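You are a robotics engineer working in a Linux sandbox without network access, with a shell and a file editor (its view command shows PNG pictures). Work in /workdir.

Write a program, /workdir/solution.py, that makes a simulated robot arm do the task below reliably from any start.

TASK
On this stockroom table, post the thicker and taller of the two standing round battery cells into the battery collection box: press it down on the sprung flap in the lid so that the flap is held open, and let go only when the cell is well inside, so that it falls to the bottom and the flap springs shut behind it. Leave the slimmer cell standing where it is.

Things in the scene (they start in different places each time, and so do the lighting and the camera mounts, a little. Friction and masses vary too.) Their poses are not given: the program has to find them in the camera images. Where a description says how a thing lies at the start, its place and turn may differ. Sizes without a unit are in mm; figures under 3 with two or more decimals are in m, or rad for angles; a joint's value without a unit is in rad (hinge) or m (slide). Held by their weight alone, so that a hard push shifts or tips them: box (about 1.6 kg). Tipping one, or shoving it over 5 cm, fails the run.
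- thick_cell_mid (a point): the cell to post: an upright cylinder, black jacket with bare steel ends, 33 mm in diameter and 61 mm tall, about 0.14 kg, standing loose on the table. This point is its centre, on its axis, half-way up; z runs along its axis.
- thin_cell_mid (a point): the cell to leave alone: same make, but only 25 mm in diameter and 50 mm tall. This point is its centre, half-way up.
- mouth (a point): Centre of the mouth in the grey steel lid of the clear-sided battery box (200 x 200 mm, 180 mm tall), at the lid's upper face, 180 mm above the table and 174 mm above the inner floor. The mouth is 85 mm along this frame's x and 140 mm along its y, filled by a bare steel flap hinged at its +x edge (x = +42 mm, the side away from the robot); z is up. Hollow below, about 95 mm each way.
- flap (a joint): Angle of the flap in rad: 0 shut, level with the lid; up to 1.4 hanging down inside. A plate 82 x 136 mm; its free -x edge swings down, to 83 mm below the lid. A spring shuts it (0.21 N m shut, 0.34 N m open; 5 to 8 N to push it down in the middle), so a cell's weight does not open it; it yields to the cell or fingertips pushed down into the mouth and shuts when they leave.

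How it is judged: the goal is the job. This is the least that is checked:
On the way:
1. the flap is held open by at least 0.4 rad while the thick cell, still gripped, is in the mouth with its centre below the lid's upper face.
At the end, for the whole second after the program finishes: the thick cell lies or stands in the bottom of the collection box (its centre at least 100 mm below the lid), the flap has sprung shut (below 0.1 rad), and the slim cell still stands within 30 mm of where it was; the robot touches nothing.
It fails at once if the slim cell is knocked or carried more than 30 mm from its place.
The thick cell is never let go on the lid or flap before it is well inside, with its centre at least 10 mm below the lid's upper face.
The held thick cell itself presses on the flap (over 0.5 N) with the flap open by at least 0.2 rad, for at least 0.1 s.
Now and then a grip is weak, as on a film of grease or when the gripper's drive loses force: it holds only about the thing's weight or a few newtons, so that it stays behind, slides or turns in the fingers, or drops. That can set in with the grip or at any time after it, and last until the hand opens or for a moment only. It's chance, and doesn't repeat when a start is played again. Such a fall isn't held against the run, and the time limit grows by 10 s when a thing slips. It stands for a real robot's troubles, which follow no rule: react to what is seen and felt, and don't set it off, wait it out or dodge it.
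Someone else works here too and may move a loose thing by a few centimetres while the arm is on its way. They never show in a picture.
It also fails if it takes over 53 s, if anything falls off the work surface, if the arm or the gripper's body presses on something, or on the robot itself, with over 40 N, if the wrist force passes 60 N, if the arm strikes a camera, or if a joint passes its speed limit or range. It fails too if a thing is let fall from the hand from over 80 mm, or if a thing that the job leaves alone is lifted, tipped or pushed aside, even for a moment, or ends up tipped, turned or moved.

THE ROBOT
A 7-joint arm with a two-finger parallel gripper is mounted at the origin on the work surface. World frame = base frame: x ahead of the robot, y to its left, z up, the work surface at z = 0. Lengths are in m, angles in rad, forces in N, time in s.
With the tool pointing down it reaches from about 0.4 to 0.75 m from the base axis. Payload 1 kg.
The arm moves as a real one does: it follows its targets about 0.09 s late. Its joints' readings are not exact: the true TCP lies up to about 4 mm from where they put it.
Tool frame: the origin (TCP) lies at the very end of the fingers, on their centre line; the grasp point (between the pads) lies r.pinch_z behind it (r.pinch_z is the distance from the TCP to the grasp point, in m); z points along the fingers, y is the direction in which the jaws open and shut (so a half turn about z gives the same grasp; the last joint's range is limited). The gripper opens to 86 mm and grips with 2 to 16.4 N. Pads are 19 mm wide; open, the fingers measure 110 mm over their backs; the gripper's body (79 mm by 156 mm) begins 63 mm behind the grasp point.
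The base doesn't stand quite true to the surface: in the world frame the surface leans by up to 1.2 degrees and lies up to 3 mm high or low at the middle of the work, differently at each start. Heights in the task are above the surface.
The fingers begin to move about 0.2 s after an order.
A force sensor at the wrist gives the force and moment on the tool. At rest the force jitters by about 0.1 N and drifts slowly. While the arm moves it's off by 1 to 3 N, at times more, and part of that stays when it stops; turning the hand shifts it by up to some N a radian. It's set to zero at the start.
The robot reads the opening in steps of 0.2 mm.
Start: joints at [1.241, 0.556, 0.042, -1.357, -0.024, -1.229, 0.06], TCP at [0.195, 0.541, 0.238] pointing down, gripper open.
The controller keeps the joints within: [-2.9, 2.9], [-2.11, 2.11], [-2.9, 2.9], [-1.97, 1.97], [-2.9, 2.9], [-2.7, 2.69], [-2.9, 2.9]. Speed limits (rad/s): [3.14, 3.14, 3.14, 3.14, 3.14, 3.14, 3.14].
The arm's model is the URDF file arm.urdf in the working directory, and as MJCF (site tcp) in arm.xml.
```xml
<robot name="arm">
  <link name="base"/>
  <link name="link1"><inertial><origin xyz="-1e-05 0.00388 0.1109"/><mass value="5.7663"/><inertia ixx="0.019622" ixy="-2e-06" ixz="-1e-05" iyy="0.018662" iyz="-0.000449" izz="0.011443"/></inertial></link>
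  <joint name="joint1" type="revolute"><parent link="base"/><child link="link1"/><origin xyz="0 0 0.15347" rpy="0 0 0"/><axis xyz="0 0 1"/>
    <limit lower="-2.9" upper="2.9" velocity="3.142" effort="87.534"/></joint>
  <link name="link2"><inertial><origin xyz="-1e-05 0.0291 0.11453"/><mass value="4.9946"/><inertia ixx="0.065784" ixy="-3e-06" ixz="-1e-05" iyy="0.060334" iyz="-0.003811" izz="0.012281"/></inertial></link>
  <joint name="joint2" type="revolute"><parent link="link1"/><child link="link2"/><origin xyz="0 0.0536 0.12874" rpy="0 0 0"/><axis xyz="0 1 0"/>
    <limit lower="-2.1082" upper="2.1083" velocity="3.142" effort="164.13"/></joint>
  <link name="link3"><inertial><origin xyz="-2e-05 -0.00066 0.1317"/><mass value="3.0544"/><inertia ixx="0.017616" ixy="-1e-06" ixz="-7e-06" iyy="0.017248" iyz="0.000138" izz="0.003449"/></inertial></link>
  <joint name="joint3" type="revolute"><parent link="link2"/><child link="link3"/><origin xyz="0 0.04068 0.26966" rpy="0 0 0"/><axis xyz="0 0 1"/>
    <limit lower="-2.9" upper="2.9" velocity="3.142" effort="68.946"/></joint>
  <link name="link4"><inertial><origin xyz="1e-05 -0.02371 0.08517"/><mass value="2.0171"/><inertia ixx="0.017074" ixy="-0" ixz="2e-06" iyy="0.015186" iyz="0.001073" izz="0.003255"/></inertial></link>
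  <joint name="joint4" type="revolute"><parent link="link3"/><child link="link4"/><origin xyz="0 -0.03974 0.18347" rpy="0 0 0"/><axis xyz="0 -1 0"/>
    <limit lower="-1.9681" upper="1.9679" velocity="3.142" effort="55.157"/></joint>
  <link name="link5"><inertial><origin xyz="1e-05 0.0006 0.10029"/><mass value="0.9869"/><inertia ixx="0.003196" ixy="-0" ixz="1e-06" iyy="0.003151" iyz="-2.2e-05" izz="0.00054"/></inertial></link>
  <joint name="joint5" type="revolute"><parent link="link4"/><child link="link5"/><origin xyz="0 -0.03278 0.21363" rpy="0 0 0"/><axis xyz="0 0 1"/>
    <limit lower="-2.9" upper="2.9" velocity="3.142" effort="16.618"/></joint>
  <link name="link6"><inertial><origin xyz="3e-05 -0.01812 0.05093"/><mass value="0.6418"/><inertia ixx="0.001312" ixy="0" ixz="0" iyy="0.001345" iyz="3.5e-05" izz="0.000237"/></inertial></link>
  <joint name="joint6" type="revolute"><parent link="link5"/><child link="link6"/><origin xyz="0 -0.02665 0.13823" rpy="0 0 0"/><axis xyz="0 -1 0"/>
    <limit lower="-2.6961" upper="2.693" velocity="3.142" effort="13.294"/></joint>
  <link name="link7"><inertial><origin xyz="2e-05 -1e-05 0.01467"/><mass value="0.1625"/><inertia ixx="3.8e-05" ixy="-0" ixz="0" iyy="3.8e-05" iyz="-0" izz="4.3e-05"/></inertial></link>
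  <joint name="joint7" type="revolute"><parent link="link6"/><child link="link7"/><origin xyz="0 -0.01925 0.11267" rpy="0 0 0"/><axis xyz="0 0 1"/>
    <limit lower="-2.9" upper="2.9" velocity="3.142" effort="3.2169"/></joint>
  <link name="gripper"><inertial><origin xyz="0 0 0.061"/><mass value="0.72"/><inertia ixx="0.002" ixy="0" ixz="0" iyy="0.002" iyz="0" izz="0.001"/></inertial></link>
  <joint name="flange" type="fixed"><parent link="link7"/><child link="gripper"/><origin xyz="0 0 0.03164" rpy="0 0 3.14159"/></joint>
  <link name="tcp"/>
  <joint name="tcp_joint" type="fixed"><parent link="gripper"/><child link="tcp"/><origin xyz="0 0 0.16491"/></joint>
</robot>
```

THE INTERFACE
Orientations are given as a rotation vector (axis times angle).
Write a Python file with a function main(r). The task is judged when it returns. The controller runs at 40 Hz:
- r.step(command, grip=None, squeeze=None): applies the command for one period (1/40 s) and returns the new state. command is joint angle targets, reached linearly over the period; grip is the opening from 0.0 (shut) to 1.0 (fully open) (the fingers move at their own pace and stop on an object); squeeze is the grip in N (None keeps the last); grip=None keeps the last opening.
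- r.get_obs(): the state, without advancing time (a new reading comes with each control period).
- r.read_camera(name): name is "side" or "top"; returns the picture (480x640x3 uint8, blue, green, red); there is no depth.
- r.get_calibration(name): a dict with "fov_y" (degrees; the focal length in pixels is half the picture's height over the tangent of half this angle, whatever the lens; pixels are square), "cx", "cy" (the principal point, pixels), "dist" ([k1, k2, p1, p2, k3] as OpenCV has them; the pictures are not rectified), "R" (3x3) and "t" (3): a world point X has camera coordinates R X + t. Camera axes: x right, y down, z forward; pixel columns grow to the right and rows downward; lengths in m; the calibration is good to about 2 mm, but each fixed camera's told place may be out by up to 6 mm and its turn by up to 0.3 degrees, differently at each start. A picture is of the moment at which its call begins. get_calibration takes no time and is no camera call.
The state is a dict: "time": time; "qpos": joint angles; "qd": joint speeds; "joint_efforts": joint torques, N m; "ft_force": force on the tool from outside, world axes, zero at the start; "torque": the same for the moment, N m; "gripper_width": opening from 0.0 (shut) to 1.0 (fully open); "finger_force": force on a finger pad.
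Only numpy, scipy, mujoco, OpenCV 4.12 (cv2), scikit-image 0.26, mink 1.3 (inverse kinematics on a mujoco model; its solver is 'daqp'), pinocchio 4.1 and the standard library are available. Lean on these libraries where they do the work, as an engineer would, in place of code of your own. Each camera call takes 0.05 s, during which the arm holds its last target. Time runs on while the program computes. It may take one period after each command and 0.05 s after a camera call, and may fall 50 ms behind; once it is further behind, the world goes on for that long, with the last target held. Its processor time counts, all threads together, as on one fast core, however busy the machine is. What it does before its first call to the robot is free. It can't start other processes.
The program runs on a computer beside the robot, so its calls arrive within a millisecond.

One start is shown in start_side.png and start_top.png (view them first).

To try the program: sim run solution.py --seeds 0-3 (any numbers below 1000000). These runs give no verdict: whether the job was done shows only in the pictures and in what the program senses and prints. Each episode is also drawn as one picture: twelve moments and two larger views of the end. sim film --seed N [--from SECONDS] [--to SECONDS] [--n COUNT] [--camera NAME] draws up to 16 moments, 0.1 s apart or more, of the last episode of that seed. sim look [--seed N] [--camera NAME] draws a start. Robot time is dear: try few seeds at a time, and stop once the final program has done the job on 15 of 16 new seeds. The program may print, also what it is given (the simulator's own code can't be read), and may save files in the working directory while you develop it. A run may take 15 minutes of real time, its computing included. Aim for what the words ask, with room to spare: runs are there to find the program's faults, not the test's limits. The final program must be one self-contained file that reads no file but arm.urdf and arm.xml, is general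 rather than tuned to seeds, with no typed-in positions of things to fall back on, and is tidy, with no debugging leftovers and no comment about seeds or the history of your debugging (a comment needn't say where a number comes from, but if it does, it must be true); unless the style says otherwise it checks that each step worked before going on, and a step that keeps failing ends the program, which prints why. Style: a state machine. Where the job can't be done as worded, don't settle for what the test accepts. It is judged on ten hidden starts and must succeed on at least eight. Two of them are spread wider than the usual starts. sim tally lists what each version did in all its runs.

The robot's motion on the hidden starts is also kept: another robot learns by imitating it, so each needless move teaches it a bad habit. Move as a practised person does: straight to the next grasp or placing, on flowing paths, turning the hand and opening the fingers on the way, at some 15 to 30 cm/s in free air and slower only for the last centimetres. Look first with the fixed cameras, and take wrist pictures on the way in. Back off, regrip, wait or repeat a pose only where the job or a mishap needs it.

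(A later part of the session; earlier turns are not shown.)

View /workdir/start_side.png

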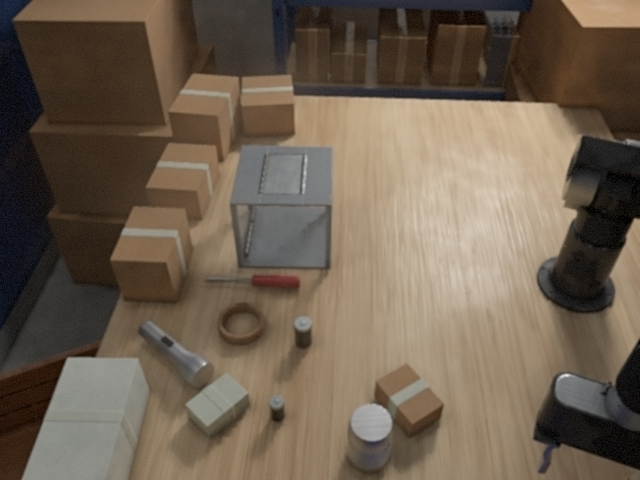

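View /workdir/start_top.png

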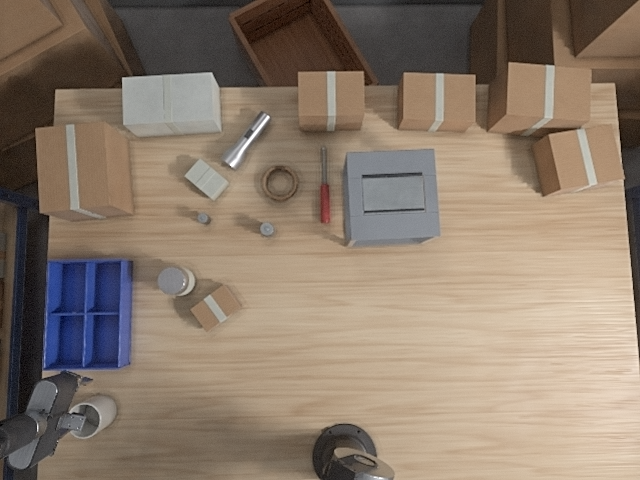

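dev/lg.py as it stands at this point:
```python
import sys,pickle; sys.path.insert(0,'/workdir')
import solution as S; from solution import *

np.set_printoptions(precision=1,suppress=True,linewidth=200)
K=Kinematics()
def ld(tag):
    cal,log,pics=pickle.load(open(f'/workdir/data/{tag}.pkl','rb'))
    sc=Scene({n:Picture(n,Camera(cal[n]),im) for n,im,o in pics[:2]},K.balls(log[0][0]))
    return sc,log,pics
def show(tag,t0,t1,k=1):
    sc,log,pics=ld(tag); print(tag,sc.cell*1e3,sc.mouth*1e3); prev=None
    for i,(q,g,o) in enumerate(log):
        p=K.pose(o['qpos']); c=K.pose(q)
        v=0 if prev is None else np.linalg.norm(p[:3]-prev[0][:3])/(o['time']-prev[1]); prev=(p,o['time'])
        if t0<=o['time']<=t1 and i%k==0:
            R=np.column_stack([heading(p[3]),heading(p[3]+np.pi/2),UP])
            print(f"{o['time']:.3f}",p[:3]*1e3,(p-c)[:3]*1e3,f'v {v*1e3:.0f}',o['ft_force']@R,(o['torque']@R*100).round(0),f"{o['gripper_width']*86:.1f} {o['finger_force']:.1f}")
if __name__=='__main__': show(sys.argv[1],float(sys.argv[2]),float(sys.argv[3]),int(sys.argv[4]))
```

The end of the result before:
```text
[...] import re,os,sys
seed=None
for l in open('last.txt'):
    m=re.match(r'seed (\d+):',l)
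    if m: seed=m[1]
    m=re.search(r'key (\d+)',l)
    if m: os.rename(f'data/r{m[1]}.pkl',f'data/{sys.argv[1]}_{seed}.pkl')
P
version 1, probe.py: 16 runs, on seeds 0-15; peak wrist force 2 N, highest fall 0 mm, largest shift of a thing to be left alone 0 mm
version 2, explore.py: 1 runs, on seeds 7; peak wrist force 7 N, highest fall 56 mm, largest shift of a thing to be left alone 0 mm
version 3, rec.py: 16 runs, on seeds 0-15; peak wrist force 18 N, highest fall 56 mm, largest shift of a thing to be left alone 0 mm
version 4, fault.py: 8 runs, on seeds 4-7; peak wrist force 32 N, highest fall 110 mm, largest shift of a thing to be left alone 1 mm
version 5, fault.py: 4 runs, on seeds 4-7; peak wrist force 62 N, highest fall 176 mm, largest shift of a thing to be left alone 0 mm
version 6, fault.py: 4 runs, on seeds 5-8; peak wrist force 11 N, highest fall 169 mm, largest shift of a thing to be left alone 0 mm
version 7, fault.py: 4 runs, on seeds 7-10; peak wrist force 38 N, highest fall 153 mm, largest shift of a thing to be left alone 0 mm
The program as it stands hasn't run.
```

```bash
cd /workdir && cat -n solution.py | sed -n 264,325p; python3 dev/lg.py f_9 7.5 14 2 | head -150
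```

```text
   264	    around = scores[row:row + 3, col:col + 3]
   265	    fraction = [np.clip((a - c) / min(2 * (a - 2 * b + c), -1e-6), -0.5, 0.5) for a, b, c in (around[1], around[:, 1])]
   266	    return score, camera.at_height(camera.project(centre) + (col + 1 - pad, row + 1 - pad) + fraction, centre[Z])
   267	
   268	
   269	def find_standing_cells(top, side):
   270	    """Pixels of the thick and of the slim cell's centre, by the name of each camera that sees it."""
   271	    cool = top.off_wood()
   272	    surround = cv2.medianBlur(np.clip(cool * 255, 0, 255).astype(np.uint8), 25) / 255
   273	    rated = {THICK: [], SLIM: []}
   274	    for pixel in peaks(spots(cool, 2.5) * ((cool > 0.1) & (surround < 0.13)), 0.05):
   275	        for size, candidates in rated.items():
   276	            guess = top.camera.at_height(pixel, size.height) - UP * size.height / 2
   277	            if not within_reach(guess):
   278	                continue
   279	            top_score, centre = match_cell(top, size, guess, UP, 0.005)
   280	            if top_score < 0.55:
   281	                continue
   282	            pixels = {"top": top.camera.project(centre)}
   283	            side_score, from_side = match_cell(side, size, centre, UP, 0.018)
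   284	            if side_score > 0.65:
   285	                pixels["side"] = side.camera.project(from_side)
   286	            candidates.append((top_score + max(side_score, 0.65), centre, pixels))
   287	    pairs = [(a, b) for a in rated[THICK] for b in rated[SLIM] if distance(a[1] - b[1]) > 0.025]
   288	    if not pairs:
   289	        raise Failure("two standing cells are not to be seen")
   290	    thick, slim = max(pairs, key=lambda pair: pair[0][0] + pair[1][0])
   291	    return thick[2], slim[2]
   292	
   293	
   294	# ---------------------------------------------------------------- the scene
   295	
   296	SURE = 0.75  # correlation at which one picture of a cell is trusted
   297	FOUND = 0.6  # mean correlation at which two pictures of it are
   298	MOVED = 0.004  # a shift that is more than the noise of one picture
   299	CLUTTER_HEIGHT = 0.17  # the things around the cells, but for the box, are lower than this
   300	
   301	
   302	class Scene:
   303	    """Where things are, in the robot's frame: cell and axis (the thick one), slim, mouth, box_yaw."""
   304	
   305	    def __init__(self, pictures, arm_balls):
   306	        told = {name: picture.camera for name, picture in pictures.items()}
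   307	        flange = {name: find_flange(picture) for name, picture in pictures.items()}
   308	        for name, picture in pictures.items():
   309	            shift = FLANGE_CENTRE - told[name].at_height(flange[name], FLANGE_CENTRE[Z])
   310	            picture.camera = told[name].corrected(np.append(shift, np.zeros(3)))
   311	        top, side = pictures["top"], pictures["side"]
   312	        top_score, from_top, self.box_yaw = find_lid(top)
   313	        side_score, from_side, _ = fit_lid(side, from_top, self.box_yaw, 0.02, 0.0)
   314	        self.lid_scores = {"top": top_score, "side": side_score}
   315	        lid = {"top": top.camera.project(from_top), "side": side.camera.project(from_side)}
   316	        thick, slim = find_standing_cells(top, side)
   317	        self.cell, self.slim, self.mouth = self._adjust(
   318	            told, flange, [(thick, THICK.height / 2), (slim, SLIM.height / 2), (lid, LID_HEIGHT)])
   319	        self.axis, self.cell_at_first = UP, self.cell
   320	        for name, picture in pictures.items():
   321	            picture.camera = self.cameras[name]
   322	        self.first = pictures
   323	        self.hidden_at_first = {name: camera.silhouette(arm_balls) for name, camera in self.cameras.items()}
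   324	        self.free = {name: self._free_space(picture) for name, picture in pictures.items()}
   325	
f_9 [399.  268.8  25.3] [ 524.8 -288.8  176.2]
7.500 [ 508.6 -292.7  119. ] [-0.7  0.2  4.9] v 85 [-5.6 -1.3 -1.3] [-1. 74.  3.] 32.8 16.4
7.550 [ 508.7 -292.4  115.2] [-0.7  0.4  3.5] v 73 [-5.6 -0.8 -1.1] [ 0. 73.  4.] 32.8 16.4
7.600 [ 508.6 -292.3  112.3] [-0.7  0.5  2.1] v 53 [-5.7 -0.8 -1.2] [ 0. 75.  5.] 32.8 16.4
7.650 [ 508.7 -292.4  110.3] [-0.6  0.5  0.9] v 34 [-5.7 -1.1 -1. ] [ 0. 73.  4.] 32.8 16.4
7.700 [ 508.9 -292.4  109.3] [-0.4  0.4  0.1] v 18 [-5.6 -1.  -1.1] [-0. 73.  3.] 32.8 16.4
7.750 [ 509.  -292.4  109.1] [-0.4  0.4 -0.1] v 1 [-5.9 -0.8 -0.2] [ 4. 84.  3.] 32.8 16.4
7.800 [ 509.  -292.4  109.1] [-0.4  0.4 -0.1] v 1 [-5.9 -0.4 -0.2] [ 7. 86.  3.] 32.8 16.4
7.850 [ 509.  -292.4  109.1] [-0.3  0.4 -0.1] v 1 [-6.  -0.5  0.5] [ 7. 90.  4.] 32.8 16.4
7.900 [ 510.1 -291.8  109.4] [0.8 1.  0.3] v 27 [-5.5  2.   2.1] [55. 73.  4.] 36.7 1.9
7.950 [ 509.8 -290.2  109.1] [ 0.5  2.6 -0.1] v 36 [-5.7  2.4  2.9] [64. 85. -1.] 42.5 1.9
8.000 [ 510.  -289.7  109. ] [ 0.6  3.1 -0.2] v 4 [-5.5  2.6  3.8] [70. 91. -1.] 44.7 2.1
8.050 [ 510.  -289.8  109. ] [ 0.7  3.  -0.2] v 6 [-5.3  2.5  3.9] [70. 88. -3.] 45.4 2.0
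8.100 [ 509.9 -289.9  109. ] [ 1.1  3.  -0.5] v 1 [-5.7  2.5  3.9] [68. 88. -3.] 45.8 2.0
8.150 [ 509.9 -289.9  109. ] [ 2.   3.3 -1.6] v 1 [-5.4  2.6  4.7] [67. 88. -2.] 45.8 1.9
8.200 [ 509.9 -289.9  109. ] [ 2.5  3.4 -3.8] v 1 [-4.5  2.6  5.2] [69. 79. -3.] 46.0 1.9
8.250 [ 509.8 -290.   109. ] [ 2.4  3.3 -7.3] v 1 [-4.1  2.4  4.9] [65. 71. -2.] 46.0 1.9
8.300 [ 508.9 -290.   109.4] [  1.5   3.3 -11.9] v 29 [-3.9  0.6  1. ] [26. 47. -2.] 46.0 1.4
8.350 [ 505.9 -290.6  111.8] [ -1.5   2.7 -15.7] v 95 [-5.1 -0.5 -1.2] [ 6. 77. -5.] 46.0 2.2
8.400 [ 501.2 -291.6  116.1] [ -6.2   1.7 -18.4] v 137 [-8.7 -1.2 -3.8] [ -9. 129.  -6.] 46.0 3.2
8.450 [ 498.3 -292.5  122.1] [ -9.1   0.8 -19.9] v 137 [-9.8 -0.6 -4.3] [  7. 145.   2.] 46.0 3.5
8.500 [ 498.9 -293.   129.9] [ -8.5   0.3 -19.6] v 166 [-9.1 -0.1 -1.3] [  7. 128.   4.] 46.0 3.2
8.550 [ 504.1 -291.1  134.8] [ -3.3   2.2 -22.1] v 128 [ -1.1  -3.2 -14.4] [-47.  32. -15.] 46.0 10.1
8.600 [ 506.3 -287.6  140.1] [ -1.1   5.7 -21.9] v 144 [  1.9  -1.4 -16.8] [-13. -18.   3.] 46.0 10.2
8.650 [ 504.5 -284.7  146.9] [ -2.9   8.6 -15.5] v 145 [ -0.7   2.5 -16.4] [79. 27. 17.] 46.0 11.7
8.700 [ 503.9 -284.6  151.9] [-3.5  8.8 -7.7] v 88 [ -2.    3.9 -15.6] [87. 43.  3.] 46.0 12.9
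8.750 [ 505.8 -288.3  154.5] [-1.6  5.  -1. ] v 98 [ -1.3  -0.9 -14.2] [16. 54.  9.] 46.0 15.6
8.800 [ 506.6 -291.9  154.4] [-0.8  1.4  3.8] v 70 [ -2.2  -3.2 -15.6] [-43.  66.  -9.] 46.0 15.8
8.850 [ 507.7 -293.6  153.9] [ 0.3 -0.3  8.4] v 26 [ -2.5  -3.1 -14. ] [-23. 106.   8.] 46.0 19.8
8.900 [ 508.9 -293.7  152.8] [ 1.3 -0.4 12.2] v 43 [-2.8 -1.6 -9.5] [ 13. 131.  12.] 46.0 21.8
8.950 [ 512.5 -294.6  150.5] [ 4.  -1.6 14.9] v 103 [-4.1  0.  -2.8] [13. 28. 33.] 46.0 4.0
9.000 [ 519.  -296.7  147.5] [ 9.  -4.  16.9] v 145 [ 4.5 -4.  -6.2] [-15. -77.  48.] 46.0 6.4
9.050 [ 518.4 -296.7  143. ] [ 6.5 -4.6 16.8] v 118 [-1.8 -0.7  4.5] [ 10. -17.   1.] 46.0 1.9
9.100 [ 516.7 -297.6  138.9] [ 2.8 -5.9 16. ] v 91 [-3.1 -0.1  5.5] [38. -5.  6.] 46.0 1.8
9.150 [ 517.7 -297.6  133.2] [ 1.9 -6.5 12.3] v 120 [-1.4 -1.6  4.7] [  3. -16.   1.] 46.0 1.7
9.200 [ 518.4 -296.4  128. ] [ 0.7 -5.8  7.8] v 101 [-1.3 -2.6  3.7] [-20. -10.   2.] 46.0 1.7
9.250 [ 516.6 -294.7  124.1] [-3.1 -4.6  3.9] v 107 [-4.7 -1.9  2.5] [-10.  46.   6.] 46.0 1.2
9.300 [ 515.  -293.4  120.6] [-6.6 -3.7  0.4] v 64 [-5.  -1.1  1.4] [-1. 48.  6.] 46.0 1.2
9.350 [ 516.1 -292.9  119.2] [-7.5 -3.8 -1. ] v 28 [-4.5 -2.6  0.9] [-32.  49.   7.] 46.0 1.4
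9.400 [ 516.4 -292.8  119. ] [-9.1 -4.2 -1.1] v 6 [-6.6 -3.2  0.2] [-38.  90.   8.] 46.0 2.5
9.450 [ 517.2 -292.4  118.7] [-10.2  -4.3  -1.5] v 25 [-7.3 -2.2 -0.3] [-17.  95.   9.] 46.0 2.5
9.500 [ 518.8 -291.7  118.4] [-10.6  -4.   -1.8] v 40 [-7.9 -2.4 -0.8] [-21. 103.   6.] 46.0 2.8
9.550 [ 521.  -290.6  118.3] [-10.3  -3.4  -1.9] v 51 [-6.6 -1.6 -0.3] [-9. 91.  2.] 46.0 2.5
9.600 [ 523.4 -289.7  118.5] [-9.6 -3.  -1.7] v 49 [-6.8 -0.9  0.1] [-3. 86. -0.] 46.0 2.4
9.650 [ 525.6 -289.1  118.6] [-8.4 -2.7 -1.6] v 46 [-6.8 -1.  -0.1] [-0. 92. -1.] 46.0 2.5
9.700 [ 527.9 -288.5  118.6] [-6.5 -2.2 -1.6] v 49 [-6.5 -1.3 -0.2] [-3. 91. -3.] 46.0 2.5
9.750 [ 530.2 -287.9  118.8] [-4.3 -1.6 -1.4] v 46 [-6.3 -1.4  0.3] [-5. 86. -3.] 46.0 2.4
9.800 [ 531.9 -287.3  119.3] [-2.6 -1.  -0.9] v 35 [-5.9 -1.6  0.6] [-4. 80. -3.] 46.0 2.2
9.850 [ 533.  -287.1  119.8] [-1.5 -0.7 -0.3] v 20 [-5.7 -1.5  0.9] [-1. 78. -4.] 46.0 2.2
9.900 [ 533.4 -286.9  120. ] [-1.1 -0.6 -0.1] v 6 [-5.8 -1.3  0.9] [-1. 78. -5.] 46.0 2.2
9.950 [ 533.4 -286.9  120. ] [-1.1 -0.6 -0.2] v 2 [-5.9 -1.3  0.4] [-1. 78. -4.] 46.0 2.2
10.000 [ 533.4 -287.   120. ] [-0.6 -0.5 -0.2] v 3 [-6.2 -1.2  0.4] [-2. 83. -4.] 46.0 2.3
10.050 [ 533.4 -286.9  120.1] [ 1.7  0.1 -0.9] v 1 [-6.4 -1.2  0.4] [-2. 85. -4.] 46.0 2.3
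10.100 [ 533.4 -287.   120. ] [ 4.6  0.8 -2.7] v 2 [-6.3 -1.3  0.4] [-3. 83. -7.] 46.0 2.3
10.150 [ 533.3 -286.9  119.9] [ 5.5  1.1 -6. ] v 5 [-5.6 -2.5  0.2] [-27.  68.  -9.] 46.0 2.0
10.200 [ 532.9 -286.8  120.7] [ 5.1  1.3 -9.8] v 25 [-3.9 -4.4 -6.1] [-72.  62. -28.] 46.0 6.1
10.250 [ 532.3 -285.3  121.4] [  4.6   2.7 -15.1] v 49 [  0.2  -4.8 -16.3] [-83.  28.  -8.] 46.0 11.5
10.300 [ 528.9 -281.2  122.7] [  1.1   6.8 -19.4] v 130 [  0.   -3.4 -20.6] [-54.  42.  24.] 46.0 13.2
10.350 [ 524.3 -276.7  126.7] [ -3.4  11.4 -17. ] v 150 [ -2.7   1.2 -19.7] [47. 73. -3.] 46.0 14.1
10.400 [ 521.8 -275.   131.9] [-5.9 13.1 -9.1] v 109 [ -3.9   5.1 -16.8] [133.  93.  15.] 46.0 13.4
10.450 [ 523.5 -277.2  135.7] [-4.3 10.9 -0.7] v 97 [ -4.6   2.7 -14.3] [ 67. 124.  28.] 46.0 16.8
10.500 [ 527.6 -281.2  136.1] [-0.1  6.8  4.8] v 124 [ -2.5  -2.4 -14.9] [-31.  68.  -7.] 46.0 12.9
10.550 [ 531.  -284.4  134.8] [3.3 3.6 8.3] v 79 [ -0.2  -3.7 -17.2] [-60.  30. -14.] 46.0 12.0
10.600 [ 531.9 -285.8  133.3] [ 3.9  2.2 10.6] v 40 [ -1.7  -2.4 -15.6] [-32.  47.   3.] 46.0 11.5
10.650 [ 533.  -285.5  130.2] [3.4 2.1 9.5] v 76 [ 0.8  3.  -7. ] [ 3. 26.  1.] 46.0 14.1
10.700 [ 534.4 -285.5  128.7] [3.  1.6 8.6] v 28 [-0.4  1.7 -2.2] [-32. 125.  -1.] 46.0 25.5
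10.750 [ 534.9 -285.4  128.4] [1.6 1.2 8.2] v 12 [1.1 5.5 6.2] [ 23. 112.   5.] 46.0 26.9
10.800 [ 535.5 -286.1  128.1] [1.1 0.2 7.9] v 23 [0.4 5.4 7.9] [ 41. 120.  -3.] 46.0 26.6
10.850 [ 536.6 -286.8  127.8] [ 2.1 -0.5  7.6] v 25 [0.6 4.4 9.1] [ 40. 154. -17.] 46.0 31.4
10.900 [ 536.8 -287.   127.7] [ 2.3 -0.7  7.6] v 0 [0.1 4.9 8.6] [ 41. 158. -17.] 46.0 30.9
10.950 [ 536.7 -287.   127.8] [ 2.2 -0.7  7.6] v 0 [-0.3  4.8  8.1] [ 42. 157. -16.] 46.0 30.2
11.000 [ 536.7 -287.   127.7] [ 2.2 -0.7  7.6] v 0 [0.  4.9 8.3] [ 42. 155. -16.] 46.0 30.4
11.050 [ 536.7 -287.   127.7] [ 2.3 -0.7  7.6] v 1 [-0.2  5.   8.1] [ 40. 156. -16.] 46.0 30.3
11.100 [ 536.7 -287.   127.8] [ 3.7 -0.3  7.3] v 1 [-0.1  5.   8.2] [ 42. 155. -17.] 46.0 30.3
11.150 [ 536.7 -287.   127.8] [6.7 0.4 6.1] v 0 [0.  5.1 8.2] [ 44. 153. -16.] 46.0 30.3
11.200 [ 536.6 -287.1  127.8] [8.6 0.9 3.7] v 3 [0.8 5.3 9.2] [ 54. 140. -17.] 46.0 29.6
11.250 [ 536.2 -287.1  128. ] [ 8.4  0.9 -0.1] v 16 [1.9 3.3 5.7] [ 33. 109. -23.] 46.0 27.3
11.300 [ 534.8 -287.5  128.6] [ 7.1  0.5 -4.8] v 33 [ 0.8  1.5 -2.6] [  6.  73. -18.] 46.0 20.2
11.350 [ 532.7 -288.2  129.2] [  4.9  -0.1 -10.4] v 51 [  0.4  -1.8 -12.8] [-47.  32.  10.] 46.0 14.3
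11.400 [ 528.7 -287.5  130.2] [  0.9   0.5 -13.3] v 102 [  0.2  -3.5 -18.7] [-49.  20.  14.] 46.0 12.0
11.450 [ 523.2 -285.9  133. ] [-4.5  2.1 -9.8] v 132 [ -2.8  -2.  -18.3] [ 10.  84. -21.] 46.0 16.0
11.500 [ 519.2 -284.5  136.1] [-8.6  3.6 -2.7] v 87 [ -6.3   2.6 -14.8] [ 97. 143.  23.] 46.0 17.9
11.550 [ 519.9 -285.2  136.9] [-7.8  2.9  3. ] v 47 [ -6.3   1.4 -14.8] [ 57. 167.  21.] 46.0 20.6
11.600 [ 524.4 -287.3  135.4] [-3.3  0.7  6.5] v 116 [ -3.2  -1.3 -19. ] [ 15.  74. -10.] 46.0 16.0
11.650 [ 529.4 -290.1  134.7] [ 1.6 -2.  10.3] v 110 [ -1.2  -2.9 -17. ] [-13.  27.   3.] 46.0 11.8
11.700 [ 532.8 -291.4  133.4] [ 4.1 -3.6 12. ] v 69 [ -0.1  -3.7 -14.4] [-52.  21.  -0.] 46.0 11.5
11.750 [ 534.5 -291.6  131.1] [ 4.  -4.2 10.8] v 48 [ 3.7 -0.9 -4.6] [26. 24.  3.] 46.0 19.9
11.800 [ 534.9 -291.4  130.7] [ 2.5 -4.6 10.5] v 3 [ 1.6 -1.4  4. ] [24. 46. -0.] 46.0 18.8
11.850 [ 535.7 -291.3  130.3] [ 1.7 -4.8 10.1] v 27 [ 3.1  0.4 10.9] [51. 54.  7.] 46.0 23.6
11.900 [ 536.7 -291.   129.9] [ 2.2 -4.7  9.7] v 21 [ 1.9  0.  11.9] [ 51. 101.   5.] 46.0 27.7
11.950 [ 537.4 -290.8  129.6] [ 2.9 -4.5  9.4] v 12 [ 2.2 -0.1 12.4] [ 44. 126.   5.] 46.0 30.9
12.000 [ 537.3 -290.8  129.6] [ 2.8 -4.5  9.5] v 5 [ 1.5  0.5 12.6] [ 50. 121.   7.] 46.0 29.1
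12.050 [ 537.3 -290.8  129.6] [ 2.8 -4.5  9.5] v 1 [ 1.3  0.5 12.1] [ 47. 120.   8.] 46.0 29.0
12.100 [ 537.4 -290.8  129.6] [ 2.9 -4.5  9.4] v 2 [ 1.6  0.1 12.3] [ 45. 123.   7.] 46.0 29.7
12.150 [ 537.3 -290.8  129.6] [ 3.3 -4.4  9.4] v 3 [ 1.4  0.4 12. ] [ 45. 121.   7.] 46.0 29.2
12.200 [ 537.3 -290.8  129.7] [ 5.7 -3.8  8.7] v 1 [ 1.4  0.4 12.2] [ 46. 120.   7.] 46.0 29.1
12.250 [ 537.3 -290.8  129.6] [ 8.6 -3.1  6.9] v 1 [ 1.5  0.2 12.1] [ 44. 122.   6.] 46.0 29.4
12.300 [ 537.3 -290.8  129.6] [ 9.5 -2.8  3.8] v 5 [ 3.  -0.7 12.9] [ 40. 102.   1.] 46.0 29.4
12.350 [ 536.2 -291.1  130.1] [ 8.5 -3.  -0.4] v 30 [ 2.4 -2.4  6.4] [13. 69. -1.] 46.0 23.1
12.400 [ 534.7 -291.4  130.8] [ 6.9 -3.4 -5.7] v 36 [ 2.1 -3.4 -2.6] [-23.  18.   3.] 46.0 15.5
12.450 [ 532.  -290.7  131.3] [  4.3  -2.7 -10.8] v 73 [  2.2  -4.6 -13.2] [-78. -16.   2.] 46.0 10.9
12.500 [ 526.3 -287.7  132.1] [ -1.5   0.4 -11.6] v 141 [ -0.4  -2.8 -18.5] [-51.  29.  -0.] 46.0 12.9
12.550 [ 520.  -284.2  134. ] [-7.7  3.9 -7. ] v 147 [ -4.6   1.7 -16.5] [ 86. 126.   6.] 46.0 19.0
12.600 [ 517.  -282.7  135. ] [-10.7   5.4  -1.4] v 33 [ -8.1   4.5 -16.1] [132. 194.  17.] 46.0 21.7
12.650 [ 520.2 -284.5  134.2] [-7.5  3.6  2.9] v 102 [ -4.5   0.8 -17.6] [ 55. 141.  13.] 46.0 20.7
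12.700 [ 525.7 -287.5  133.4] [-2.   0.6  6.9] v 128 [ -1.   -1.9 -18. ] [-15.  44.  -9.] 46.0 13.6
12.750 [ 530.4 -289.8  133. ] [ 2.4 -1.8 10.3] v 93 [  0.6  -3.4 -13.7] [-35.   9.  -5.] 46.0 11.3
12.800 [ 533.  -290.   131.9] [ 3.4 -2.4 11.3] v 44 [ 1.8 -0.5 -2.5] [-10.  46. -12.] 46.0 20.2
12.850 [ 533.9 -289.7  131.4] [ 2.5 -2.6 11.2] v 17 [1.7 1.1 6.5] [ 22.  79. -12.] 46.0 24.2
12.900 [ 534.6 -289.5  130.9] [ 1.2 -2.9 10.8] v 17 [ 3.2  3.8 15. ] [80. 65. -9.] 46.0 25.5
12.950 [ 535.4 -289.3  130.6] [ 0.9 -3.  10.4] v 20 [ 2.   3.8 15.6] [ 79. 105.  -7.] 46.0 28.6
13.000 [ 536.3 -289.1  130.3] [ 1.8 -2.8 10.1] v 18 [ 2.1  4.  16.3] [ 79. 139.  -8.] 46.0 33.5
13.050 [ 536.4 -289.   130.2] [ 1.9 -2.7 10. ] v 1 [ 1.4  4.3 16.1] [ 78. 144.  -6.] 46.0 32.9
13.100 [ 536.3 -289.1  130.2] [ 1.8 -2.8 10.1] v 2 [ 1.3  4.7 16. ] [ 81. 141.  -5.] 46.0 32.2
13.150 [ 536.3 -289.   130.2] [ 1.8 -2.7 10.1] v 1 [ 1.2  4.4 15.9] [ 78. 142.  -4.] 46.0 32.4
13.200 [ 536.4 -289.   130.2] [ 1.9 -2.7 10.1] v 1 [ 1.4  4.4 16. ] [ 78. 143.  -5.] 46.0 32.6
13.250 [ 536.3 -289.   130.2] [ 3.3 -2.4  9.7] v 1 [ 1.2  4.3 15.8] [ 79. 141.  -4.] 46.0 32.3
13.300 [ 536.3 -289.   130.2] [ 6.3 -1.6  8.5] v 1 [ 1.3  4.4 15.9] [ 79. 142.  -4.] 46.0 32.4
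13.350 [ 536.4 -289.   130.2] [ 8.4 -1.   6.1] v 2 [ 1.7  3.9 16.8] [ 79. 133.  -7.] 46.0 31.9
13.400 [ 536.1 -289.1  130.3] [ 8.3 -1.   2.3] v 13 [ 2.5  1.3 13.1] [ 49. 109. -14.] 46.0 30.3
13.450 [ 534.7 -289.4  130.9] [ 7.  -1.3 -2.5] v 32 [1.9 0.4 5. ] [ 23.  70. -11.] 46.0 22.9
13.500 [ 533.1 -289.7  131.5] [ 5.4 -1.6 -8. ] v 35 [ 2.  -2.4 -5.2] [-34.  17.  -7.] 46.0 15.4
13.550 [ 530.  -289.   132.2] [  2.2  -0.9 -11.3] v 85 [  2.   -4.2 -14.8] [-74. -10.  12.] 46.0 11.4
13.600 [ 524.  -286.4  133.4] [-3.7  1.7 -9.4] v 140 [ -0.5  -1.5 -17.3] [-12.  36.   7.] 46.0 13.4
13.650 [ 518.1 -283.8  135.2] [-9.6  4.2 -3.6] v 125 [ -5.5   2.5 -15.5] [107. 151.  -3.] 46.0 19.8
13.700 [ 516.6 -283.7  134.8] [-11.1   4.4   1. ] v 24 [ -7.5   3.2 -16.5] [110. 192.  21.] 46.0 22.6
13.750 [ 520.8 -285.6  133.7] [-7.   2.5  4.8] v 111 [ -3.    0.7 -17.3] [ 28. 148. -10.] 46.0 25.2
13.800 [ 525.8 -288.5  133.5] [-1.9 -0.5  9.1] v 120 [ -2.1  -1.6 -14.1] [ -7.  72. -15.] 46.0 14.8
13.850 [ 530.8 -290.6  132.6] [ 2.2 -2.8 11.1] v 100 [ 1.7 -1.8 -3.7] [-13.  41.   2.] 46.0 17.6
13.900 [ 532.7 -290.6  131.9] [ 2.2 -3.3 11.6] v 27 [ 1.5 -0.9  4.3] [ 20. 103. -15.] 46.0 27.0
13.950 [ 533.2 -290.6  131.6] [ 0.8 -3.7 11.4] v 12 [ 1.5  2.9 13.9] [ 71. 107. -13.] 46.0 28.0
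14.000 [ 534.  -290.4  131.2] [-0.1 -4.  11. ] v 19 [ 1.6  3.6 17.1] [ 86. 125. -10.] 46.0 30.8
```

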